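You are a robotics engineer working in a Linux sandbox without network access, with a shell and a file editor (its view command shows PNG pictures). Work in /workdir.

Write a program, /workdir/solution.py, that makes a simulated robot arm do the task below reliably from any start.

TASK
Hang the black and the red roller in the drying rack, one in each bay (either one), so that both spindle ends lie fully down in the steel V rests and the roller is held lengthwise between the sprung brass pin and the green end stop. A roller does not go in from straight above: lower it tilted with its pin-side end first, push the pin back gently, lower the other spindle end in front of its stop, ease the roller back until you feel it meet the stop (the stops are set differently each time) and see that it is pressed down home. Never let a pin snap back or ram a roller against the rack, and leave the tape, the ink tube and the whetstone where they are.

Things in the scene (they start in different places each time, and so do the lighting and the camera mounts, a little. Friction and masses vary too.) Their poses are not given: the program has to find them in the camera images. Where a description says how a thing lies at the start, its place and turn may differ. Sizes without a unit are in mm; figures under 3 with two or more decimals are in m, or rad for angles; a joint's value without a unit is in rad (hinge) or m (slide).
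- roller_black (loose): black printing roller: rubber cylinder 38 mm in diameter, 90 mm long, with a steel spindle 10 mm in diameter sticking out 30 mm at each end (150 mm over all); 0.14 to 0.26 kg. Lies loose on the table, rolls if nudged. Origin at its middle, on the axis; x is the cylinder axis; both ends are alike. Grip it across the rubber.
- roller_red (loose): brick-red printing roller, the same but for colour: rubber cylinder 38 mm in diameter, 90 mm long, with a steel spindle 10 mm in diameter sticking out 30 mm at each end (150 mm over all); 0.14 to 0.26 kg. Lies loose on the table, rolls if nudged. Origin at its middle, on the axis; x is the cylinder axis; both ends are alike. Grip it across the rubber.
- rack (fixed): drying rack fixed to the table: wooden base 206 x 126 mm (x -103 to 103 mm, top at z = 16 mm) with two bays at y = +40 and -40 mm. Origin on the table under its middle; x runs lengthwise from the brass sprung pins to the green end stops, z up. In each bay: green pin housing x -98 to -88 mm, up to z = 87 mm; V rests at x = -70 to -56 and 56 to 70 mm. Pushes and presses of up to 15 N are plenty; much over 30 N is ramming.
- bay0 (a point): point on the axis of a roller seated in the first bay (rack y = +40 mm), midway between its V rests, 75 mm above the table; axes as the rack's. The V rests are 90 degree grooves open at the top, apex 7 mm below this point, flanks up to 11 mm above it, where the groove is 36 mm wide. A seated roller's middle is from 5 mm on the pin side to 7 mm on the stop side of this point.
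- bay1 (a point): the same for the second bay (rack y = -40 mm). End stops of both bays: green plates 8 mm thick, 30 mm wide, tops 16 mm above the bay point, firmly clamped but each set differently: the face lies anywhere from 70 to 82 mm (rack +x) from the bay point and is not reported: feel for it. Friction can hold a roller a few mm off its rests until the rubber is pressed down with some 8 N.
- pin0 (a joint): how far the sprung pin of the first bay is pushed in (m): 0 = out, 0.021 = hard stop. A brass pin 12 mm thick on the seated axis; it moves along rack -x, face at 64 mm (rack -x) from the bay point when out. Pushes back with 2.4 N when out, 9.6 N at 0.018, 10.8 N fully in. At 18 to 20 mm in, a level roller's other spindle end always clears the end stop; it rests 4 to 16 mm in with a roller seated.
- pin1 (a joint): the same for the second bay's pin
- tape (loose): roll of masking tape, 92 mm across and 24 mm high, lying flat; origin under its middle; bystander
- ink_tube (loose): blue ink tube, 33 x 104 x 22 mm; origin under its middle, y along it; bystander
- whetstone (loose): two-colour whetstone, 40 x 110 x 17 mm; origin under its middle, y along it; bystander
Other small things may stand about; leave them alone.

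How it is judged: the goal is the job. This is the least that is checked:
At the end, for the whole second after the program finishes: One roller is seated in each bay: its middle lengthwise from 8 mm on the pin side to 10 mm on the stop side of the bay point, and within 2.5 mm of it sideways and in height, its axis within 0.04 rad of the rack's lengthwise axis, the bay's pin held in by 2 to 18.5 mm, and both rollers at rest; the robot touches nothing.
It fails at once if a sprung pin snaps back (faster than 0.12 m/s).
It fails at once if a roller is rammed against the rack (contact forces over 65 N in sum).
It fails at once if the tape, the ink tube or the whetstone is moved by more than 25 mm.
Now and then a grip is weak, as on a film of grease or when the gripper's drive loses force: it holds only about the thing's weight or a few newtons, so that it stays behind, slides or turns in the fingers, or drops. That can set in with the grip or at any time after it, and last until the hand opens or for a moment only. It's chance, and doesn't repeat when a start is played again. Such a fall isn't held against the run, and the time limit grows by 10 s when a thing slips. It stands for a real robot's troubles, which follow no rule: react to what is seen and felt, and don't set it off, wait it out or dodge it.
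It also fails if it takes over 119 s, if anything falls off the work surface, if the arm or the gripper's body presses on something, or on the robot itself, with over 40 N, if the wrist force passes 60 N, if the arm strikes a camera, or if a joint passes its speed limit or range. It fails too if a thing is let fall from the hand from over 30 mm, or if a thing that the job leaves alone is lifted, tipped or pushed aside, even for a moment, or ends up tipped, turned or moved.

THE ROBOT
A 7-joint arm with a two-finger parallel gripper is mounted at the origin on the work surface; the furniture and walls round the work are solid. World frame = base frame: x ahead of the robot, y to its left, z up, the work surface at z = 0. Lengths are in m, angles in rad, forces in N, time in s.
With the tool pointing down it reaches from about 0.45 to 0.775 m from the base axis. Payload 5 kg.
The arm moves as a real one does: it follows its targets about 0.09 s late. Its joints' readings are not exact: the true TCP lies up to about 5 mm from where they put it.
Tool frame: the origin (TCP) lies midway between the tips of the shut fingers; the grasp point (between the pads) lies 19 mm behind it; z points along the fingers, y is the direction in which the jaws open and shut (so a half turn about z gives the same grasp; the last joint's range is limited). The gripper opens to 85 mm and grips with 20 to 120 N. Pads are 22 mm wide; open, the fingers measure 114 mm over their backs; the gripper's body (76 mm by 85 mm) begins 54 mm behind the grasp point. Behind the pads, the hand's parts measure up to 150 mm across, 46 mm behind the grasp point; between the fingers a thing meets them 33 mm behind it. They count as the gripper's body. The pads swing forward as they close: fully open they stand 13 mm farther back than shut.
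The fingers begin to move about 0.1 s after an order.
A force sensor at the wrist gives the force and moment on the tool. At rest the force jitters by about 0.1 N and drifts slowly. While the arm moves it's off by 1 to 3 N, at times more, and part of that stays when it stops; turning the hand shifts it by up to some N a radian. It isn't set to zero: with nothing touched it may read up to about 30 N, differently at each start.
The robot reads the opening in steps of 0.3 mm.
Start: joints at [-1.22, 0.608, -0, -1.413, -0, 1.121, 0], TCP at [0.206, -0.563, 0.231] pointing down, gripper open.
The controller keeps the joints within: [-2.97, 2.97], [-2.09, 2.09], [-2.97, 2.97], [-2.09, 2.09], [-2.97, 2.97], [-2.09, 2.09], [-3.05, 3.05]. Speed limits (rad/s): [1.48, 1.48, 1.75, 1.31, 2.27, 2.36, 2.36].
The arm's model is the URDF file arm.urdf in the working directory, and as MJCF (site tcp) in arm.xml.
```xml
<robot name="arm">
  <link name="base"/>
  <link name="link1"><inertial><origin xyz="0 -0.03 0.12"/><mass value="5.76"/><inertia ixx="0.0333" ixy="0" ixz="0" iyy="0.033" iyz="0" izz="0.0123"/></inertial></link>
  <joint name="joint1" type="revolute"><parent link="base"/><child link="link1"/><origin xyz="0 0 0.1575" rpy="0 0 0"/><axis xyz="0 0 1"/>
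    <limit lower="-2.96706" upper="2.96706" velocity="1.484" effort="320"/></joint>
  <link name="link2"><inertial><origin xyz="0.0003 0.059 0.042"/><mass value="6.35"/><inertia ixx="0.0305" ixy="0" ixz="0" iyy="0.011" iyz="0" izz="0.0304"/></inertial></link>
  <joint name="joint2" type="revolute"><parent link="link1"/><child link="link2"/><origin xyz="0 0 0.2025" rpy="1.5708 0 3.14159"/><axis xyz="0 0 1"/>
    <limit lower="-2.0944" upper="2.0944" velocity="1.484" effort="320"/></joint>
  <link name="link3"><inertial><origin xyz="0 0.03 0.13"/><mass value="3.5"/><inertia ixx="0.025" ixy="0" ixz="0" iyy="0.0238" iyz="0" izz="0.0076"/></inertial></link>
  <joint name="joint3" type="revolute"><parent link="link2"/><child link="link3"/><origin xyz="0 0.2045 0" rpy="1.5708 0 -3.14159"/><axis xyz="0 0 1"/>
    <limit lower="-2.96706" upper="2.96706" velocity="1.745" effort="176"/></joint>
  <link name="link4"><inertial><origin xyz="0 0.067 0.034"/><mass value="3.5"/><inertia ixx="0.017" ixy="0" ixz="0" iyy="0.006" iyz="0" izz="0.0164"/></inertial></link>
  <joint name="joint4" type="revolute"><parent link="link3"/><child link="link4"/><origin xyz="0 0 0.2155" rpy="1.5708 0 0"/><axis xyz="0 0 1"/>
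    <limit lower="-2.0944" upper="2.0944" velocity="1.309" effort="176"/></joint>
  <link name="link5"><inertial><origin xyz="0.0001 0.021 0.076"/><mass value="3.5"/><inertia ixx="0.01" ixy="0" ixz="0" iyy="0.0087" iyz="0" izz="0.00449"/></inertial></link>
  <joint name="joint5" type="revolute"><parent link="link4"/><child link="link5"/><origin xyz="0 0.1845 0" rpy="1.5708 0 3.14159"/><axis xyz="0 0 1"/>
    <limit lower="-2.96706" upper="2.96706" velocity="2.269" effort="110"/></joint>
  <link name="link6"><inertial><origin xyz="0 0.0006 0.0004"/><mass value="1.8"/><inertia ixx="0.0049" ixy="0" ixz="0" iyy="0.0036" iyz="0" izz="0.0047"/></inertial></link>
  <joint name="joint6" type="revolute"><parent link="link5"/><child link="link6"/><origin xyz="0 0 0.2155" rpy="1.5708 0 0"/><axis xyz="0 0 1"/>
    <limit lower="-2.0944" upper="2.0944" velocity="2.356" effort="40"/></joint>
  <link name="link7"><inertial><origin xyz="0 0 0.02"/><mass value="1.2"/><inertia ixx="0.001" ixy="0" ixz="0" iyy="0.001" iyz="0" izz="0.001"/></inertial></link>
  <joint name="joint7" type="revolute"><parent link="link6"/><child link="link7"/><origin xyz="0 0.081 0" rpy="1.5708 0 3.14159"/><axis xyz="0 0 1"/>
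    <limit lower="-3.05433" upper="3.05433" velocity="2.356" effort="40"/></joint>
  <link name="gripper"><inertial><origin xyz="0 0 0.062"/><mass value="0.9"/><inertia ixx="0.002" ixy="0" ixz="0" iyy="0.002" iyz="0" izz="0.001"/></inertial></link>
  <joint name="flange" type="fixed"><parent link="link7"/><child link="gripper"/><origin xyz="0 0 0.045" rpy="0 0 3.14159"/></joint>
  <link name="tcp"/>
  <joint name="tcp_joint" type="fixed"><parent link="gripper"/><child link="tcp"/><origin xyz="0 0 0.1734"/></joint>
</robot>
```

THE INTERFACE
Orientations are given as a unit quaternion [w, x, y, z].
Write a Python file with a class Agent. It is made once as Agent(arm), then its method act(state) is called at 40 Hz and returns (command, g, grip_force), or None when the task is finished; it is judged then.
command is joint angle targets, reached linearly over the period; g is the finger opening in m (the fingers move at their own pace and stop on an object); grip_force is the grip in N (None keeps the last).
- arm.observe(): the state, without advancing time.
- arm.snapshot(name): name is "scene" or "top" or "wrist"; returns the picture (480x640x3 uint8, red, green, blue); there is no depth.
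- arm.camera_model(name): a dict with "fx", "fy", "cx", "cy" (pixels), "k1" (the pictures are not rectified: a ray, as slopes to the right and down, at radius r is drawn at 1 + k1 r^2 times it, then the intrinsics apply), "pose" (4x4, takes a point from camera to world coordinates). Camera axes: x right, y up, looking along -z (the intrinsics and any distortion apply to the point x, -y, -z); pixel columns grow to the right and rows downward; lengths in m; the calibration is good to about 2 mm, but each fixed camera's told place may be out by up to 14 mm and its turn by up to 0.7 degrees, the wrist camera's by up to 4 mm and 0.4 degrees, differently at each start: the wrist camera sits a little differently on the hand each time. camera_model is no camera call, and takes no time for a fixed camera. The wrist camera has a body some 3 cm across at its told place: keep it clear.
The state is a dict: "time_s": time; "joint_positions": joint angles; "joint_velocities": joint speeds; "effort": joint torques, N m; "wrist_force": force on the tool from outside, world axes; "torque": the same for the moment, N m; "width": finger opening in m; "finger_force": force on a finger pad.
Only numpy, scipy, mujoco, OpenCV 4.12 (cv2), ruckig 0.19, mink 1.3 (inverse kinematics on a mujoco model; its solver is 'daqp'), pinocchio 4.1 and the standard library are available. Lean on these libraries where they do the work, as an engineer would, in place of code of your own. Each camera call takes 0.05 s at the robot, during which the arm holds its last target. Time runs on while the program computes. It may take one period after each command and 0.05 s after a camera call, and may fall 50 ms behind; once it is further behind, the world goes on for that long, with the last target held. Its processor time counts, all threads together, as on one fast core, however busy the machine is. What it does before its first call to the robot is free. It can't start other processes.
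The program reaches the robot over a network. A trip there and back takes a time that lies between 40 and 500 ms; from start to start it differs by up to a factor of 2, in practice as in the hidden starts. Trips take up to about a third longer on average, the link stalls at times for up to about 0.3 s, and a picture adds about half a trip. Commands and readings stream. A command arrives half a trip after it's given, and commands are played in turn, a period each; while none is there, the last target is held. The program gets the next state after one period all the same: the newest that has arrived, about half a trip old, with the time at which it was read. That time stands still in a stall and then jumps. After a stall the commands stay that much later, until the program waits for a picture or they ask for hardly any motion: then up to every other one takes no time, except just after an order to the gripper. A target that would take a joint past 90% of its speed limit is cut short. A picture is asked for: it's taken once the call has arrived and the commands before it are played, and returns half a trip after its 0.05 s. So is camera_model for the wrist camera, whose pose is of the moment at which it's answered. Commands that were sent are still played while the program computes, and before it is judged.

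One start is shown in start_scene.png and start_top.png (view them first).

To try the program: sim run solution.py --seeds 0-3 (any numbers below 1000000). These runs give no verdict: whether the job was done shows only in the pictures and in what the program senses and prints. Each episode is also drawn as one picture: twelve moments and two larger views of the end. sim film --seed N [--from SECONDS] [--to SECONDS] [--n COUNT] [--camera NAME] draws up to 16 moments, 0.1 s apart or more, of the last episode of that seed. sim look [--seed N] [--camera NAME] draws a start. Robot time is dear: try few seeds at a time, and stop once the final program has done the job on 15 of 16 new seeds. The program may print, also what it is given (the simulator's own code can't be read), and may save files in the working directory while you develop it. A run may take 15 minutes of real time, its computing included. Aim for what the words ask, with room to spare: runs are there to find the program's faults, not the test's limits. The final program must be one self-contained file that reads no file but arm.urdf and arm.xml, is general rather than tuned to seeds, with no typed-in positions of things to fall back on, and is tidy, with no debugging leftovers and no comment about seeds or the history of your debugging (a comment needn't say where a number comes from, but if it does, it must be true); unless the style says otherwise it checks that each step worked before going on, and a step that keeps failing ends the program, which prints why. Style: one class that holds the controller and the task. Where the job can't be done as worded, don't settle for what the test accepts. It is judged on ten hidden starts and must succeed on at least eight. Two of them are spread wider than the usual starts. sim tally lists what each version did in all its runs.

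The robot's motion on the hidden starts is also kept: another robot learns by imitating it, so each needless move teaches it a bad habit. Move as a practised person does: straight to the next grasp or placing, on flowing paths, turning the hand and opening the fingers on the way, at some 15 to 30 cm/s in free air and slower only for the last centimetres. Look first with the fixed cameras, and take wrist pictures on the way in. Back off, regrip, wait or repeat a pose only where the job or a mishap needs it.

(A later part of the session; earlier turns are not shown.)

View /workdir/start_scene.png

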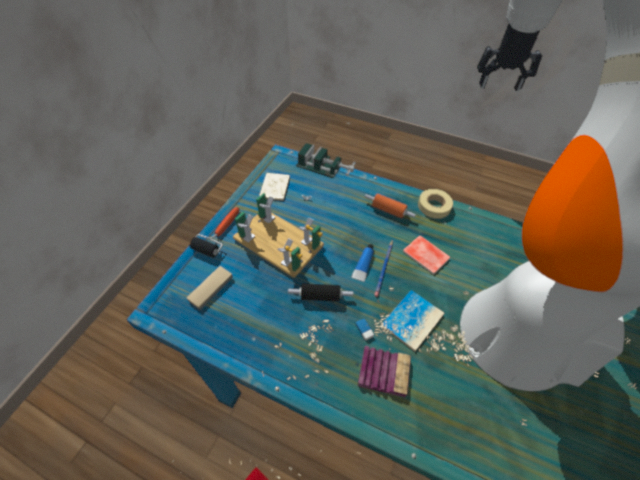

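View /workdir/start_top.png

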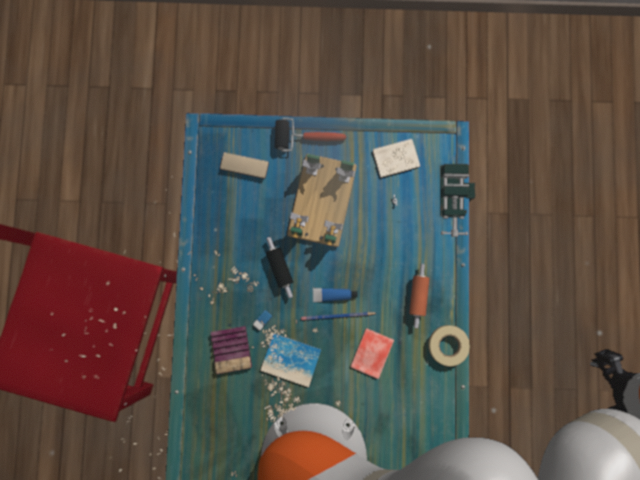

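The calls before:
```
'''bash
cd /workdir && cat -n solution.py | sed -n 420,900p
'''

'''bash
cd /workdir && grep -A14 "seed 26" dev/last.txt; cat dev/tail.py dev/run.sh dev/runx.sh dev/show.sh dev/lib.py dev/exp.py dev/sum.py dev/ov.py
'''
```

```text
   420	            descent.append((height, press))
   421	            # Friction at the pin and the stop resists evenly; only the rests make the force climb steeply.
   422	            sliding = next((force for z, force in reversed(descent) if z > height + 0.35 * MM), descent[0][1])
   423	            needed = np.clip(sliding + 3.5, *PRESS)
   424	            if press > needed and along < -3:
   425	                if abs(sideways) + abs(yaw) / REST_X < 2 * slack and abs(pitch) / REST_X < 0.35 * press * slack:
   426	                    self._dbg("seated", now, offset * 1e3, slack, sliding)
   427	                    return True
   428	                slack += 0.4 * DT
   429	            offset += (now - [-5.5, 0, needed + 5.0, 0, 0]) / STIFFNESS / (delay * np.array([2.0, 1.5, 1.3, 2.0, 1.5]))
   430	            if offset[2] < min(-2.5 * MM, -2.8 * MM - start[2, 3]) or abs(offset[3:]).max() > 0.06:
   431	                break
   432	        return False
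   433	
   434	    def _tip_at(self, frame, tip, tilt):
   435	        """The tool pose that puts the held roller's pin-side tip at a point of a bay, far end raised by `tilt`."""
   436	        return frame @ self._pose(tip, pitch=-tilt) @ self._pose([HALF_LENGTH, 0, 0]) @ np.linalg.inv(self.hold)
   437	
   438	    def _tip_and_force(self, frame):
   439	        """The held roller's pin-side tip and the contact force on the roller, both in the bay's frame."""
   440	        tip = self._tips(frame, self._tcp() @ self.hold)[0]
   441	        return tip, (self.state["wrist_force"] - self.free_force) @ frame[:3, :3]
   442	
   443	    @staticmethod
   444	    def _spring(tip):
   445	        return PIN_PRELOAD + PIN_RATE * (PIN_FACE - tip[0])
   446	
   447	    def _inspect(self):
   448	        """Lift the hand clear and see that both rollers lie in their seats."""
   449	        look = self.rack @ self._pose([-0.01, 0, TRAVEL_Z + 0.02], roll=np.pi)
   450	        yield from self._travel(look)
   451	        view = yield from self._wrist_view()
   452	        if self._locate_rack(view):
   453	            self._check_hung(view)
   454	
   455	    def _check_hung(self, view):
   456	        """Strike off any hung roller that the picture does not show in its seat."""
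   457	        for colour in sorted(self.hung):
   458	            frame = self._bay(self.bays[colour])
   459	            roller, support = self._fit_roller(view, colour, frame, [.01, .005, .005, .05, .05, 0], (12, 6, 3, 2))
   460	            off = self._relative(frame, roller)
   461	            sight = self._relative(frame, view["pose"])[1:3, 3]
   462	            sight /= np.linalg.norm(sight)          # a picture tells much less along the line of sight than across it
   463	            along, across = off[1:3, 3] @ sight, off[1:3, 3] @ [sight[1], -sight[0]]
   464	            self._dbg("check", colour, off[:3, 3] * 1e3, off[1:3, 0], support, along * 1e3, across * 1e3)
   465	            if support < 30 or abs(across) > 3 * MM or abs(along) > 5 * MM or abs(off[1, 0]) > 0.035 or abs(off[2, 0]) > 0.07:
   466	                self._say(f"the {colour} roller does not look seated")
   467	                self.hung.remove(colour)
   468	
   469	    def _dbg(self, *words):
   470	        pass
   471	
   472	    def _dbg2(self, *words):
   473	        pass
   474	
   475	    # ------------------------------------------------------------------ geometry of the scene
   476	
   477	    def _bay(self, bay):
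   478	        return self.rack @ self._pose([0, BAY_Y[bay], BAY_Z])
   479	
   480	    def _bay_under(self, roller):
   481	        """The bay in whose pin-side rest a spindle end of the roller lies, if any."""
   482	        for bay in (0, 1):
   483	            tips = self._tips(self._bay(bay), roller)
   484	            if tips[0, 0] < -REST_X + 7 * MM and np.hypot(*tips[0, 1:]) < 12 * MM:
   485	                return bay
   486	        return None
   487	
   488	    def _behind_stop(self, frame, roller):
   489	        """Whether the roller's far end is down in front of the stop's face, so that the pin is held."""
   490	        far = self._tips(frame, roller)[1]
   491	        return far[2] < STOP_TOP and abs(far[1]) < 15 * MM
   492	
   493	    def _tips(self, frame, roller):
   494	        """The two spindle tips in a bay's frame, the pin side first."""
   495	        tips = self._apply(self._relative(frame, roller), np.array([[-HALF_LENGTH, 0, 0], [HALF_LENGTH, 0, 0]]))
   496	        return tips[tips[:, 0].argsort()]
   497	
   498	    def _facing(self, roller):
   499	        """Of a roller's two equal frames, the one that the hand reaches, and takes to the rack, with less turning."""
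   500	        def turning(pose):
   501	            return sum(weight * abs(self._wrap(self._yaw(pose) - self._yaw(other)))
   502	                       for weight, other in ((1.0, self.goal), (1.1, self.rack)))
   503	        return min((roller, roller @ self._pose(yaw=np.pi)), key=turning)
   504	
   505	    def _obstacles(self):
   506	        """Corner points of what stands on the rack."""
   507	        points = [self._apply(self.rack, corners) for _, corners, _ in self.rack_parts[1:]]
   508	        stop, _ = self._box((70, 90), (-15, 15), (-20, 16), 0)
   509	        points += [self._apply(self._bay(bay), stop) for bay in (0, 1)]
   510	        points += [self._apply(self._bay(self.bays[colour]), self._cylinder((x, x + 30), 19, 0)[0])
   511	                   for colour in self.hung for x in (-45, 15)]
   512	        return np.concatenate(points)
   513	
   514	    def _clearance(self, tool, points):
   515	        """Roughly how far the points stay from the opened hand as it comes in along its axis."""
   516	        x, y, z = self._apply(np.linalg.inv(tool), points).T
   517	        half_width = np.interp(-z, [0.035, 0.062], [OPENING / 2 + 0.015, 0.073])
   518	        fingers = np.max([abs(x) - np.interp(-z, [0.035, 0.05], [0.012, 0.02]), abs(y) - half_width, z], axis=0)
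   519	        body = np.max([abs(x) - 0.043, abs(y) - 0.043, z + 0.073], axis=0)
   520	        return min(fingers.min(), body.min())
   521	
   522	    # ------------------------------------------------------------------ motion
   523	
   524	    def _tcp(self):
   525	        self.actual.update(self.state["joint_positions"])
   526	        return self.actual.get_transform_frame_to_world("tcp", "site").as_matrix()
   527	
   528	    def _step(self, pose):
   529	        self.goal = pose
   530	        self.reach.set_target(mink.SE3.from_matrix(pose))
   531	        for _ in range(2):
   532	            change = mink.solve_ik(self.target, [self.reach, self.elbow_up], 1.0, "daqp", 1e-7, limits=self.limits)
   533	            self.target.integrate_inplace(change, 1.0)
   534	        yield
   535	
   536	    def _wait(self, seconds):
   537	        for _ in range(round(seconds / DT)):
   538	            yield
   539	
   540	    def _travel(self, pose, *more, until=None):
   541	        """Rise to travelling height and go across to a pose, keeping the arm's distance from its base."""
   542	        here, there = self.goal[:2, 3], pose[:2, 3]
   543	        top = self._pose([0, 0, max(TRAVEL_Z - self.goal[2, 3], 0)]) @ self.goal
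   544	        legs = [(top, FAST, 0.09 if np.linalg.norm(here - self.rack[:2, 3]) > 0.2 else 0.04)]
   545	        middle = (here + there) / 2
   546	        if np.linalg.norm(middle) < INNER_REACH - 0.01 and np.linalg.norm(here - there) > 0.3:
   547	            via = np.eye(4)
   548	            via[:3, :3] = Rotation.from_matrix([top[:3, :3], pose[:3, :3]]).mean().as_matrix()
   549	            via[:3, 3] = *(middle * (INNER_REACH + 0.05) / np.linalg.norm(middle)), (top[2, 3] + pose[2, 3]) / 2
   550	            legs.append((via, FAST, 0.05))
   551	        yield from self._move(*legs, (pose, FAST, 0.02), *more, until=until, brake=0.3)
   552	
   553	    def _move(self, *legs, until=None, brake=DT):
   554	        """Run straight legs (pose, speed, blend), each beginning `blend` metres before the last one ends.
   555	
   556	        Once `until` holds, the motion stops within `brake` seconds and True is returned.
   557	        """
   558	        start = previous = self.goal
   559	        plan, begin = [], 0
   560	        for pose, speed, blend in legs:
   561	            shift = pose[:3, 3] - previous[:3, 3]
   562	            turn = Rotation.from_matrix(pose[:3, :3] @ previous[:3, :3].T).as_rotvec()
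   563	            length = max(np.linalg.norm(shift), TURN_ARM * np.linalg.norm(turn))
   564	            previous = pose
   565	            if length > 1e-6:
   566	                share = self._profile(length, speed)
   567	                plan.append((begin + np.arange(len(share)), share, shift, turn))
   568	                begin += np.searchsorted(share, 1 - blend / length)
   569	        clock, rate, tripped = 0.0, 1.0, False
   570	        while rate > 0 and any(clock < ticks[-1] for ticks, *_ in plan):
   571	            clock += rate
   572	            pose = start.copy()
   573	            for ticks, share, shift, turn in plan:
   574	                done = np.interp(clock, ticks, share)
   575	                pose[:3, 3] += done * shift
   576	                pose[:3, :3] = Rotation.from_rotvec(done * turn).as_matrix() @ pose[:3, :3]
   577	            yield from self._step(pose)
   578	            tripped = tripped or bool(until and until())
   579	            if tripped:
   580	                rate -= DT / brake
   581	        return tripped
   582	
   583	    @staticmethod
   584	    def _profile(length, speed):
   585	        """The share of a jerk-limited move that is done at each control period."""
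   586	        move, path = ruckig.InputParameter(1), ruckig.Trajectory(1)
   587	        move.current_position, move.target_position = [0.0], [length]
   588	        move.max_velocity, move.max_acceleration, move.max_jerk = [speed], [min(0.9, 6 * speed)], [min(6.0, 50 * speed)]
   589	        ruckig.Ruckig(1).calculate(move, path)
   590	        times = np.linspace(0, path.duration, int(np.ceil(path.duration / DT)) + 1)
   591	        return np.array([path.at_time(t)[0][0] for t in times[:-1]] + [length]) / length
   592	
   593	    # ------------------------------------------------------------------ vision
   594	
   595	    def _top_view(self):
   596	        return self._view(self.arm.snapshot("top"), self.arm.camera_model("top"))
   597	
   598	    def _wrist_view(self):
   599	        yield from self._wait(0.075)
   600	        image = self.arm.snapshot("wrist")
   601	        self.state = self.arm.observe()
   602	        return self._view(image, {**self.wrist, "pose": self._tcp() @ self.mount})
   603	
   604	    def _locate_roller(self, view, colour, anywhere):
   605	        """A roller's pose near its last known place: flat on the table, or else at any height and slant."""
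   606	        centre = self.rollers[colour][:2, 3]
   607	        guess, _ = self._search_roller(view, colour, centre, 0.2 if anywhere else 0.14, ROLLER_RADIUS)
   608	        best, support = self._fit_roller(view, colour, guess, [.01, .01, .003, .1, 0, 0], (8, 4, 2, 2))
   609	        flat = abs(best[2, 3] - ROLLER_RADIUS) < 9 * MM
   610	        self._dbg("roller", colour, best[:3, 3], support, self.rollers[colour][:3, 3])
   611	        if flat:
   612	            best[2, 3] = (best[2, 3] + ROLLER_RADIUS) / 2       # camera and joints err about equally
   613	        else:
   614	            support = 0
   615	        if anywhere:
   616	            support *= 1.15
   617	            for height in (0.035, 0.055, 0.075, 0.095):
   618	                guess, _ = self._search_roller(view, colour, centre, 0.2, height)
   619	                for pitch in (0, 0.25, -0.25):
   620	                    roller, count = self._fit_roller(view, colour, guess @ self._pose(pitch=pitch), [.01, .01, .01, .1, .1, 0], (12, 6, 3, 2))
   621	                    if count > support and 0.015 < roller[2, 3] < 0.13:
   622	                        best, support = roller, count
   623	            self._dbg("anywhere", best[:3, 3], best[:3, 0], support)
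   624	        return best if support >= 50 else None
   625	
   626	    def _locate_held(self, view, colour):
   627	        """Measure how the roller sits in the fingers; False if it has slid or turned since it was gripped.
   628	
   629	        A held roller lies midway between the pads, so its sideways offset corrects the camera's mount.
   630	        """
   631	        tool = view["pose"] @ np.linalg.inv(self.mount)
   632	        gripped = tool @ self.hold
   633	        roller, _ = self._fit_roller(view, colour, gripped, [.01, .005, .005, .01, 0, 0], (32, 16, 8, 4))
   634	        turned, turned_support = self._fit_roller(view, colour, roller, [.01, .005, .005, .01, .2, 0], (12, 6, 3, 2))
   635	        roller, support = self._fit_roller(view, colour, roller, [.01, .005, .005, .01, .004, 0], (3, 2))
   636	        self._dbg("held", self._relative(gripped, roller)[:3, 3] * 1e3, self._relative(gripped, roller)[1:3, 0], support, "free", self._relative(gripped, turned)[:3, 3] * 1e3, self._relative(gripped, turned)[1:3, 0], turned_support)
   637	        if support < 35 or not self._end_seen(view, colour, roller):
   638	            return False
   639	        if abs(self._relative(gripped, turned)[2, 0]) > 0.04:
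   640	            return False
   641	        if (abs(self._relative(gripped, roller)[:3, 3]) > np.array([12, 8, 9]) * MM).any():
   642	            return False
   643	        self.hold = self._relative(tool, roller)
   644	        self.mount[1, 3] -= self.hold[1, 3]
   645	        self.hold[1, 3] = 0.0
   646	        view["pose"] = tool @ self.mount
   647	        return True
   648	
   649	    def _relocate_held(self, view, colour):
   650	        """Measure a roller that may have slid along its axis and turned in the fingers; False if it is not seen."""
   651	        tool = view["pose"] @ np.linalg.inv(self.mount)
   652	        fits = [self._fit_roller(view, colour, tool @ self.hold @ self._pose([slide, 0, 0], pitch=turn),
   653	                                 [.01, .002, .01, .005, .2, 0], (20, 10, 5, 3, 2))
   654	                for slide in (0, 0.012) for turn in (0, 0.12, -0.12)]
   655	        fits = [(roller, support) for roller, support in fits if support >= 45 and self._end_seen(view, colour, roller)]
   656	        self._dbg("refit", [(self._relative(tool @ self.hold, r)[[0, 2, 2], [3, 3, 0]].round(4).tolist(), n) for r, n in fits])
   657	        if fits:
   658	            self.hold = self._relative(tool, max(fits, key=lambda fit: fit[1])[0])
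   659	        return bool(fits)
   660	
   661	    def _end_seen(self, view, colour, roller):
   662	        """Whether edges across the axis bear out the held roller's lengthwise place."""
   663	        def on_end(points):
   664	            return (points[:, 0] > 74.5 * MM) | (abs(points[:, 0] - 45 * MM) < 1.2 * MM)
   665	        return len(self._edges(view, self._roller_parts(colour), roller, 2, on_end)[0]) >= 4
< truncated lines 247-249 >
...ving out the outline of each spindle's root, which a washer surrounds."""
   669	        def clear_of_washer(points):
   670	            return (abs(points[:, 0]) > 51 * MM) | (np.hypot(points[:, 1], points[:, 2]) > 12 * MM)
   671	        return self._fit(view, self._roller_parts(colour), pose, spread, reaches, clear_of_washer)
   672	
   673	    def _locate_rack(self, view):
   674	        """Refine the rack's pose; False if the picture does not bear the result out."""
   675	        guess = self.rack
   676	        if not self.rack_seen:
   677	            guess, _ = self._fit(view, self.rack_parts[:1], guess, [.02, .02, 0, .1, 0, 0], (28, 14))
   678	        guess, _ = self._fit(view, self.rack_parts, guess, [.01, .01, 0, .05, 0, 0], (8,))
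   679	        rack, support = self._fit(view, self.rack_parts, guess, [.01, .01, .005, .05, .005, .005], (8, 4, 2, 2))
   680	        self._dbg("rack", rack[:3, 3] * 1e3, Rotation.from_matrix(rack[:3, :3]).as_rotvec(), support, "was", self.rack[:3, 3] * 1e3, self._yaw(self.rack))
   681	        if support < 130 or abs(rack[2, 3]) > 11 * MM or np.hypot(*rack[:2, 2]) > 0.03:
   682	            return False
   683	        self.rack, self.rack_seen = rack, True
   684	        return True
   685	
   686	    def _locate_stop(self, view, frame):
   687	        """Where the stop's face seems to be along the bay, or the nearest it can be if it is not made out."""
   688	        plate = [("green", *self._box((0, 8), (-15, 15), (-20, 16), 1.5))]
   689	        fits = [self._fit(view, plate, frame @ self._pose([face, 0, 0]), [.01, 0, 0, 0, 0, 0], (4, 2))
   690	                for face in np.linspace(*STOP_RANGE, 5)]
   691	        pose, support = max(fits, key=lambda fit: fit[1])
   692	        face = self._relative(frame, pose)[0, 3]
   693	        self._dbg("stop", face * 1e3, support, [(round(float(self._relative(frame, p)[0, 3]) * 1e3, 1), n) for p, n in fits])
   694	        return face if support >= 15 and STOP_RANGE[0] - 2 * MM < face < STOP_RANGE[1] + 2 * MM else STOP_RANGE[0]
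   695	
   696	    @staticmethod
   697	    def _view(image, camera):
   698	        """A camera model with its picture and a mask for each material."""
   699	        image = image.astype(np.float32)
   700	        h, s, v = cv2.split(cv2.cvtColor(cv2.GaussianBlur(image, (3, 3), 0) / 255, cv2.COLOR_RGB2HSV))
   701	        masks = {
   702	            "wood": (h > 24) & (h < 75) & (s > 0.2) & (s < 0.68) & (v > 0.15),
   703	            "table": (h > 90) & (h < 230) & (s > 0.25),
   704	            "brass": (h > 35) & (h < 62) & (s > 0.68) & (v > 0.2),
   705	            "green": (h > 70) & (h < 168) & (s > 0.2) & (v > 0.06),
   706	            "steel": (s < 0.22) & (v > 0.27),
   707	            "pale": np.clip((0.45 - s) / 0.25, 0, 1) * (v > 0.27) * ~((h > 15) & (h < 75) & (s > 0.2)),
   708	            "black": (v < 0.3) & (s * v < 0.06) & (s < 0.5),
   709	            "red": ((h < 26) | (h > 350)) & (s > 0.45) & (v > 0.15),
   710	        }
   711	        # What may lie just outside a true outline: the table beyond the base, and no washer or pad beyond rubber.
   712	        beyond = {name: ~masks[name] for name in ("brass", "green", "steel")}
   713	        beyond.update(wood=masks["table"], black=~(masks["black"] | masks["steel"]), red=~(masks["red"] | masks["steel"] | masks["black"]))
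   714	        return {**camera, "image": image, **{name: mask.astype(np.float32) for name, mask in masks.items()},
   715	                "beyond": {name: mask.astype(np.float32) for name, mask in beyond.items()}}
   716	
   717	    @staticmethod
   718	    def _project(view, points):
   719	        local = (points - view["pose"][:3, 3]) @ view["pose"][:3, :3]
   720	        slope = local[..., :2] * [1, -1] / np.maximum(-local[..., 2:], 0.01)
   721	        slope = slope * (1 + view["k1"] * np.minimum((slope ** 2).sum(-1, keepdims=True), 3))
   722	        return slope * [view["fx"], view["fy"]] + [view["cx"], view["cy"]]
   723	
   724	    def _search(self, view, centre, radius, height, patches, cell):
   725	        """Best match of a flat pattern lying at `height`: its pose and its score.
   726	
   727	        A patch is (material, weight, |x| range, |y| range), with the ranges in mm.
   728	        """
   729	        ticks = np.arange(-radius, radius, cell)
   730	        x, y = np.meshgrid(centre[0] + ticks, centre[1] + ticks, indexing="ij")
   731	        pixels = self._project(view, np.stack([x, y, np.full_like(x, height)], -1)).astype(np.float32)
   732	        maps = {name: cv2.remap(view[name], pixels, None, cv2.INTER_LINEAR) for name in {p[0] for p in patches}}
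   733	        size = int(max(np.hypot(p[2][1], p[3][1]) for p in patches) * MM / cell)
   734	        dx, dy = np.mgrid[-size:size + 1, -size:size + 1] * cell / MM
   735	        best = (-np.inf, None, None)
   736	        for yaw in np.linspace(-np.pi / 2, np.pi / 2, 30, endpoint=False):
   737	            along, across = abs(dx * np.cos(yaw) + dy * np.sin(yaw)), abs(dy * np.cos(yaw) - dx * np.sin(yaw))
   738	            kernels = dict.fromkeys(maps, 0.0)
   739	            for name, weight, (x0, x1), (y0, y1) in patches:
   740	                inside = (along >= x0) & (along <= x1) & (across >= y0) & (across <= y1)
   741	                kernels[name] = kernels[name] + weight * inside / inside.sum()
   742	            score = sum(cv2.matchTemplate(maps[name], kernels[name].astype(np.float32), cv2.TM_CCORR) for name in maps)
   743	            index = np.unravel_index(score.argmax(), score.shape)
   744	            if score[index] > best[0]:
   745	                best = (float(score[index]), [x[size:, size:][index], y[size:, size:][index], height], yaw)
   746	        return self._pose(best[1], best[2]), best[0]
   747	
   748	    def _search_roller(self, view, colour, centre, radius, height):
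   749	        patches = [(colour, 0.4, (0, 33), (9, 17)), (colour, 0.6, (33, 44), (5, 17)),
   750	                   (colour, -0.7, (0, 44), (23, 33)), (colour, -0.5, (51, 66), (0, 19)),
   751	                   ("pale", 0.8, (53, 73), (0, 3.5)), ("pale", -0.8, (46, 73), (12, 24))]
   752	        return self._search(view, centre, radius, height, patches, 4 * MM)
   753	
   754	    def _search_rack(self, view):
   755	        patches = [("wood", 1.0, (0, 103), (0, 63)), ("table", 0.4, (0, 103), (66, 80)), ("table", 0.3, (106, 120), (0, 63))]
   756	        pose, score = self._search(view, *WORK_AREA, 16 * MM, patches, 5 * MM)
   757	        pose[2, 3] = 0.0
   758	        return pose, score
   759	
   760	    def _fit(self, view, parts, pose, spread, reaches, keep=None):
   761	        """Fit the outlines of convex parts to the picture: the pose, and how many outline points agree.
   762	
   763	        `spread` is how far x, y, z, yaw, pitch and roll are expected to be off; 0 holds one fixed.
   764	        `reaches` is how many pixels to look either side of the outline in each round.
   765	        """
   766	        spread = np.array(spread)
   767	        free = spread > 0
   768	        change = np.zeros(free.sum())
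   769	
   770	        def moved(change):
   771	            full = np.zeros(6)
   772	            full[free] = change * spread[free]
   773	            return pose @ self._pose(full[:3], *full[3:])
   774	
   775	        for reach in reaches:
   776	            points, found, normals = self._edges(view, parts, moved(change), reach, keep)
   777	            if len(points) < 8:
   778	                return pose, 0
   779	
   780	            def misses(change):
   781	                return ((self._project(view, self._apply(moved(change), points)) - found) * normals).sum(1)
   782	
   783	            def residuals(change):
   784	                miss = misses(change) / (0.25 * reach)
   785	                return np.r_[np.sign(miss) * np.sqrt(np.log1p(miss ** 2)), change]
   786	
   787	            change = least_squares(residuals, change, method="lm", max_nfev=40, ftol=1e-3).x
   788	        return moved(change), int((abs(misses(change)) < 1).sum())
   789	
   790	    def _edges(self, view, parts, pose, reach, keep=None):
   791	        """Outline points of the parts (object frame), the edges found near them, and their normals."""
   792	        offsets = np.arange(-reach - 3, reach + 3.1, 0.5)
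   793	        result = []
   794	        for material, corners, rounding in parts:
   795	            points, pixels, normals = self._outline(view, self._apply(pose, corners), rounding)
   796	            points = self._apply(np.linalg.inv(pose), points)
   797	            grid = (pixels[:, None] + offsets[:, None] * normals[:, None]).astype(np.float32)
   798	            colour, mask = (cv2.remap(view[name], grid, None, cv2.INTER_LINEAR, borderMode=cv2.BORDER_REPLICATE)
   799	                            for name in ("image", material))
   800	            slope = np.linalg.norm(np.gradient(colour, axis=1), axis=2)
   801	            beyond = cv2.remap(view["beyond"][material], grid, None, cv2.INTER_LINEAR)
   802	            border = (mask[:, :-12] + mask[:, 2:-10]) * (beyond[:, 10:-2] + beyond[:, 12:]) / 4
   803	            best = (border * slope[:, 6:-6] / (1 + (offsets[6:-6] / reach) ** 2)).argmax(1)
   804	            rows = np.arange(len(best))
   805	            found = pixels + normals * (offsets[best + 6] + self._crossing(colour[rows[:, None], best[:, None] + np.arange(13)]))[:, None]
   806	            good = (border[rows, best] > 0.6) & (slope[rows, best + 6] > 4)
   807	            good &= ((pixels > 4) & (pixels < np.array(view["image"].shape[1::-1]) - 5)).all(1)
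   808	            if keep:
   809	                good &= keep(points)
   810	            result.append((points[good], found[good], normals[good]))
   811	        return [np.concatenate(column) for column in zip(*result)]
   812	
   813	    @staticmethod
   814	    def _crossing(colours):
   815	        """Where an edge lies from the middle of each half-pixel colour profile, in pixels outward.
   816	
   817	        Each sample is split into the inner and the outer colour. The inner one may vary in
   818	        brightness, so that the shading at the rim of a round part is not taken for its edge.
   819	        """
   820	        inner, outer = colours[:, :2].mean(1, keepdims=True), colours[:, -2:].mean(1, keepdims=True)
   821	        step = outer - inner
   822	        probe = step - inner * (step * inner).sum(2, keepdims=True) / ((inner ** 2).sum(2, keepdims=True) + 500.0)
   823	        outside = ((colours[:, 2:-2] - inner) * probe).sum(2) / ((step * probe).sum(2) + 1e-6)
   824	        return 0.5 * (0.5 - np.clip(outside, -0.1, 1.1)).sum(1)
   825	
   826	    def _outline(self, view, corners, rounding):
   827	        """Points along the silhouette of a rounded convex part: in space, in the picture, and normals."""
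   828	        pixels = self._project(view, corners)
   829	        first = cv2.convexHull(pixels.astype(np.float32), returnPoints=False)[:, 0]
   830	        second = np.roll(first, -1)
   831	        ends = np.r_[0, np.cumsum(np.linalg.norm(pixels[second] - pixels[first], axis=1))]
   832	        spots = np.linspace(0, ends[-1], int(np.clip(ends[-1] / 4, 8, 250)), endpoint=False)
   833	        side = np.searchsorted(ends, spots, "right") - 1
   834	        start, run = corners[first[side]], (corners[second] - corners[first])[side]
   835	        points = start + run * ((spots - ends[side]) / np.diff(ends)[side])[:, None]
   836	        out = np.cross(start - view["pose"][:3, 3], run)
   837	        out *= np.sign(((points - corners.mean(0)) * out).sum(1, keepdims=True)) / np.linalg.norm(out, axis=1, keepdims=True)
   838	        points = points + rounding * out
   839	        pixels = self._project(view, points)
   840	        normals = (self._project(view, points + 0.01 * run) - pixels)[:, ::-1] * [1, -1]
   841	        normals *= np.sign(((self._project(view, points + MM * out) - pixels) * normals).sum(1, keepdims=True))
   842	        return points, pixels, normals / (np.linalg.norm(normals, axis=1, keepdims=True) + 1e-12)
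   843	
   844	    # ------------------------------------------------------------------ shapes and poses
   845	
   846	    def _roller_parts(self, colour):
   847	        return [(colour, *self._cylinder((-44.7, 44.7), 18.95, 1.7)),
   848	                ("steel", *self._cylinder((48, 75), 4.95, 0.5)), ("steel", *self._cylinder((-75, -48), 4.95, 0.5))]
   849	
   850	    def _rack_parts(self):
   851	        parts = [("wood", *self._box((-103, 103), (-63, 63), (4, 16), 3))]
   852	        for y in BAY_Y:
   853	            axis = self._pose([0, y, BAY_Z])
   854	            shapes = [("green", axis, self._box((-97.8, -88.4), (-12.8, 12.8), (-59, 12.3), 1.5)),
   855	                      ("brass", axis, self._cylinder((-72.5, -64), 6, 0.5))]
   856	            for x, yaw in itertools.product((-63 * MM, 63 * MM), (0, np.pi)):
   857	                flank = axis @ self._pose([x, 0, -7.07 * MM], yaw, roll=np.pi / 4)
   858	                shapes.append(("steel", flank, self._box((-7, 7), (0, 26.7), (-3, 0), 0.3)))
   859	            parts += [(material, self._apply(pose, corners), rounding) for material, pose, (corners, rounding) in shapes]
   860	        return parts
   861	
   862	    @staticmethod
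   863	    def _box(x, y, z, rounding):
   864	        """Core corners and edge radius (m) of a box given in mm."""
   865	        return np.array(list(itertools.product(*[(a + rounding, b - rounding) for a, b in (x, y, z)]))) * MM, rounding * MM
   866	
   867	    @staticmethod
   868	    def _cylinder(x, radius, rounding):
   869	        """Core corners and edge radius (m) of a cylinder along x given in mm."""
   870	        ring = (radius - rounding) * np.exp(2j * np.pi * np.arange(32) / 32)
   871	        return np.array([(end, p.real, p.imag) for end in (x[0] + rounding, x[1] - rounding) for p in ring]) * MM, rounding * MM
   872	
   873	    @staticmethod
   874	    def _pose(position=(0, 0, 0), yaw=0.0, pitch=0.0, roll=0.0):
   875	        pose = np.eye(4)
   876	        pose[:3, :3] = Rotation.from_euler("ZYX", [yaw, pitch, roll]).as_matrix()
   877	        pose[:3, 3] = position
   878	        return pose
   879	
   880	    @staticmethod
   881	    def _relative(frame, pose):
   882	        return np.linalg.solve(frame, pose)
   883	
   884	    @staticmethod
   885	    def _distance(first, second):
   886	        return np.linalg.norm(first[:3, 3] - second[:3, 3])
   887	
   888	    @staticmethod
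   889	    def _apply(pose, points):
   890	        return points @ pose[:3, :3].T + pose[:3, 3]
   891	
   892	    @staticmethod
   893	    def _yaw(pose):
   894	        return np.arctan2(pose[1, 0], pose[0, 0])
   895	
   896	    @staticmethod
   897	    def _wrap(angle):
   898	        return (angle + np.pi) % (2 * np.pi) - np.pi
```

```text
seed 26: stopped at 10.77 s: the force at the wrist passed 60 N (10.77 s, 0.19 s of it while the program computed)
  peaks (forces smoothed over 0.04 s; joint_speed as a share of its limit): {'wrist_N': 60.95, 'joint_speed': 0.46}
  printed:
    LOG 220361621_2885
      2.9 s: roller red [ 0.3822 -0.2277  0.0194] 115 [ 0.368 -0.22   0.019]
      2.9 s: grasp 0.01 -1.0 [0.01, 0.01, 0.01, 0.01, 0.01, 0.01, 0.01]
      6.9 s: held [ 0.2179  0.9504 -6.7713] [-0.0109 -0.0031] 73 free [ 0.2848  0.791  -6.9516] [-0.0025 -0.0516] 79
      6.9 s: the red roller did not stay put in the fingers
seed 27: ran (28.09 s, 0.66 s of it while the program computed)
  peaks (forces smoothed over 0.04 s; joint_speed as a share of its limit): {'wrist_N': 23.12, 'joint_speed': 0.41}
  printed:
    LOG 220362461_2888
      3.3 s: roller black [ 0.4387 -0.2008  0.0171] 110 [ 0.448 -0.2    0.019]
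      3.3 s: grasp 0.01 -1.0 [0.01, 0.01, 0.01, 0.01, 0.01, 0.01, 0.01]
      6.6 s: held [-0.1662 -2.4914 -1.9256] [-0.0006  0.0023] 80 free [-0.1524 -2.4636 -2.0129] [-0.0018  0.0077] 80
--
seed 26 drawn, picture: /workdir/pics/film_36_26.png
seed 27 drawn, picture: /workdir/pics/film_36_27.png
seed 28 drawn, picture: /workdir/pics/film_36_28.png
seed 29 drawn, picture: /workdir/pics/film_36_29.png
8 run

import pickle as _p, os as _o, time as _t
_Base = Agent
class Agent(_Base):
    def __init__(s, arm):
        super().__init__(arm); s._log=[]; s._pics=[]; s._msgs=[]; s.dev=None; s._id=str(int(_t.time()*1000)%10**9)+'_'+str(_o.getpid())
        print('LOG',s._id)
        s._f=open(f'/workdir/dev/d/r_{s._id}.pkl','wb')
    def _view(s,image,camera):
        _p.dump(('pic',s.state['time_s'],image,camera,dict(mount=getattr(s,'mount',None),rack=getattr(s,'rack',None),hold=getattr(s,'hold',None),rollers=getattr(s,'rollers',None))),s._f)
        return _Base._view(image,camera)
    def _dbg(s,*w):
        np.set_printoptions(precision=4,suppress=True); s._say(' '.join(str(np.round(x,4)) if isinstance(x,(float,np.ndarray)) else str(x) for x in w))
    def _dbg2(s,v): s.__dict__.setdefault('_sp',[]).append(v)
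    def _feel_home(s,f):
        if getattr(s,'_sp',None): s._dbg('surplus',min(s._sp),max(s._sp)); s._sp=[]
        return (yield from super()._feel_home(f))
    def _say(s,*w):
        _p.dump(('msg',s.state['time_s'],' '.join(map(str,w))),s._f); super()._say(*w)
    def act(s,st):
        r=super().act(st)
        _p.dump(('st',st,s.goal.copy(),s.target.q.copy(),s.opening,getattr(s,'frame',None),getattr(s,'hold',None)),s._f); s._f.flush()
        return r
#!/bin/bash
cd /workdir; cat solution.py dev/tail.py > dev/logged.py; sim run dev/logged.py --seeds $1 | tee dev/last.txt
python3 - <<'P'
import re,os
t=open('/workdir/dev/last.txt').read()
for s,i in re.findall(r'seed (\d+):.*?LOG (\S+)',t,re.S): os.replace(f'/workdir/dev/d/r_{i}.pkl',f'/workdir/dev/d/s{s}.pkl')
P
#!/bin/bash
cd /workdir; cat solution.py dev/tail.py $2 > dev/logged.py; sim run dev/logged.py --seeds $1 | tee dev/last.txt
python3 - <<'P'
import re,os
t=open('/workdir/dev/last.txt').read()
for s,i in re.findall(r'seed (\d+):.*?LOG (\S+)',t,re.S): os.replace(f'/workdir/dev/d/r_{i}.pkl',f'/workdir/dev/d/sx{s}.pkl')
P
grep -v -e "s: rack" -e "s: stop" -e drawn -e LOG -e printed -e "s: grasp 0.01 -1.0" -e "s: roller" -e "s: held" -e "pressed home" /workdir/dev/last.txt | sed 's/(forces smoothed.*limit)//' | cut -c1-180
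import sys,os;os.chdir('/workdir');sys.path.insert(0,'.');sys.path.insert(0,'dev')
import pickle,numpy as np,cv2
from k import fk
from scipy.spatial.transform import Rotation
def load(s):
    f=open(f'dev/d/s{s}.pkl','rb');R=[]
    while True:
        try:R.append(pickle.load(f))
        except Exception:break
    return [r for r in R if r[0]=='st'],[r for r in R if r[0]=='pic'],[r for r in R if r[0]=='msg']
def trace(s,t0,t1,step=4):
    S,P,M=load(s);z=None
    for i,(_,st,goal,q,g,fr,hold) in enumerate(S):
        if t0<=st['time_s']<=t1 and fr is not None:
            if z is None:z=(st['wrist_force'],st['torque'])
            if i%step:continue
            tip=lambda T:(np.linalg.inv(fr)@T@hold@[-.075,0,0,1])[:3]*1e3
            tl=lambda T:(np.linalg.inv(fr)@T@hold)[2,0]
            T=fk(st['joint_positions']);R=fr[:3,:3].T;f=lambda a,p=1:' '.join(f'{v:6.{p}f}' for v in a)
            print(f"{st['time_s']:6.2f} cmd {f(tip(goal))} {tl(goal):6.3f} | act {f(tip(T),2)} {tl(T):6.3f} | F {f(R@(st['wrist_force']-z[0]))} | M {f(R@(st['torque']-z[1]),2)} | w {st['width']*1e3:.1f} {st['finger_force']:.0f}")
def pics(s,out='dev/m.png'):
    ims=[p[2][...,::-1] for p in load(s)[1]]
    while len(ims)%3: ims.append(ims[0]*0)
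    cv2.imwrite(out,np.vstack([np.hstack(ims[i:i+3]) for i in range(0,len(ims),3)]))
if __name__=='__main__':
    a=sys.argv
    pics(a[1]) if len(a)==2 else trace(a[1],float(a[2]),float(a[3]),int(a[4]) if len(a)>4 else 4)

_B2=Agent
class Agent(_B2):
    def _seat(s,frame):
        ok=yield from s._feel_home(frame)
        P=lambda *a,**k: s._pose(*a,**k)
        c=s._relative(frame,s.goal@s.hold); base=P([c[0,3],0,c[2,3]+.0022])
        at=lambda y=0,z=0,yaw=0,p=0: frame@base@P([0,y,z],yaw,p)@np.linalg.inv(s.hold)
        s._say('EXP')
        yield from s._move((at(),.005,0)); yield from s._wait(.5)
        for sg in (1,-1):
            yield from s._move((at(sg*.005),.0012,0),until=lambda: sg*(s.state['torque']-s._t0)@frame[:3,0]<-1.3)
            yield from s._move((at(),.005,0)); yield from s._wait(.5)
        s._say('EXP end')
        return (yield from s._feel_home(frame))
    def _locate_stop(s,view,frame):
        s._t0=s.state['torque']; s._say(f't0 {s._t0@frame[:3,:3]}'); return super()._locate_stop(view,frame)
from lib import *
# per seating: durations, contact heights, peak forces
for s in sys.argv[1:]:
    S,P,M=load(s)
    for m in M:
        if 'pressed home' not in m[2]: continue
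        I=[i for i,r in enumerate(S) if m[1]-12<r[1]['time_s']<=m[1]+.6 and r[5] is not None]
        e=[i for i in I if S[i][1]['time_s']<=m[1]][-1]; fr,hold=S[e][5],S[e][6]
        I=[i for i in I if np.allclose(S[i][5],fr)]
        T=np.array([np.linalg.inv(fr)@fk(S[i][1]['joint_positions'])@hold for i in I]); tip=(T@[-.075,0,0,1])[:,:3]*1e3
        t=np.array([S[i][1]['time_s'] for i in I]);F=np.array([S[i][1]['wrist_force']@fr[:3,:3] for i in I])
        k=np.linalg.norm(tip-[-58.5,0,2.5],axis=1)<2.5
        if not k.any(): print(s,'no entry');continue
        F=F-np.median(F[k],0); k0=np.argmax(k); lv=k0+np.argmax(T[k0:,2,0]<.005); ie=I.index(e)
        pin=k0+np.argmax(F[k0:,0]>1.8); pu=(T[:,2,0]>.02)&(tip[:,0]<-66)&(np.arange(len(I))>k0)&(np.arange(len(I))<lv)
        dev=F[pu,0]-(2.4+.4*(-64-tip[pu,0]))
        stop=[float(x[2].split()[1]) for x in M if x[2].startswith('stop') and x[1]<m[1]][-1:]
        print(f"s{s} pin@{tip[pin,0]:.1f} dev {dev.min():.1f}..{dev.max():.1f} insert {t[lv]-t[k0]:.1f}s seat {m[1]-t[lv]:.1f}s end: x-err {tip[ie,0]+150-(stop[0] if stop else 0):.2f} y {T[ie,1,3]*1e3:.2f} z {T[ie,2,3]*1e3:.2f} pitch {T[ie,2,0]:.4f} yaw {T[ie,1,0]:.4f} F {F[ie].round(1)} peak {np.linalg.norm(F[k0:],axis=1).max():.1f}")
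from off import *
out=[]
for arg in sys.argv[1:]:
    s,t0=arg.split(':'); S,P,M=load(s); _,t,im,cam,d=min(P,key=lambda p:abs(p[1]-float(t0)))
    a=A(None); a.mount=d['mount']; a.rack=d['rack']; a.hold=d['hold']; v=a._view(im,cam)
    ms=[m[2] for m in M if abs(m[1]-t)<1e-6]; items=[]
    if any(m.startswith('held') for m in ms):
        c=[x[2].split()[1] for x in M if x[2].startswith('roller') and x[1]<t][-1]; a._locate_held(v,c); items.append((a._roller_parts(c),v['pose']@np.linalg.inv(a.mount)@a.hold))
    if any(m.startswith('roller') for m in ms):
        c=[m.split()[1] for m in ms if m.startswith('roller')][0]; a.rollers=d['rollers']; items.append((a._roller_parts(c),a._locate_roller(v,c,True)))
    else:
      a._locate_rack(v); items.append((a.rack_parts,a.rack))
    for m in ms:
        if m.startswith('check'):
            c=m.split()[1]; bay=int([x[2] for x in M if f'{c} roller is pressed' in x[2]][0][-1])
            items.append((a._roller_parts(c),a._fit_roller(v,c,a._bay(bay),[.01,.005,.005,.05,.05,0],(12,6,3,2))[0]))
    out.append(overlay(a,v,items))
cv2.imwrite('dev/m.png',np.vstack(out))
```

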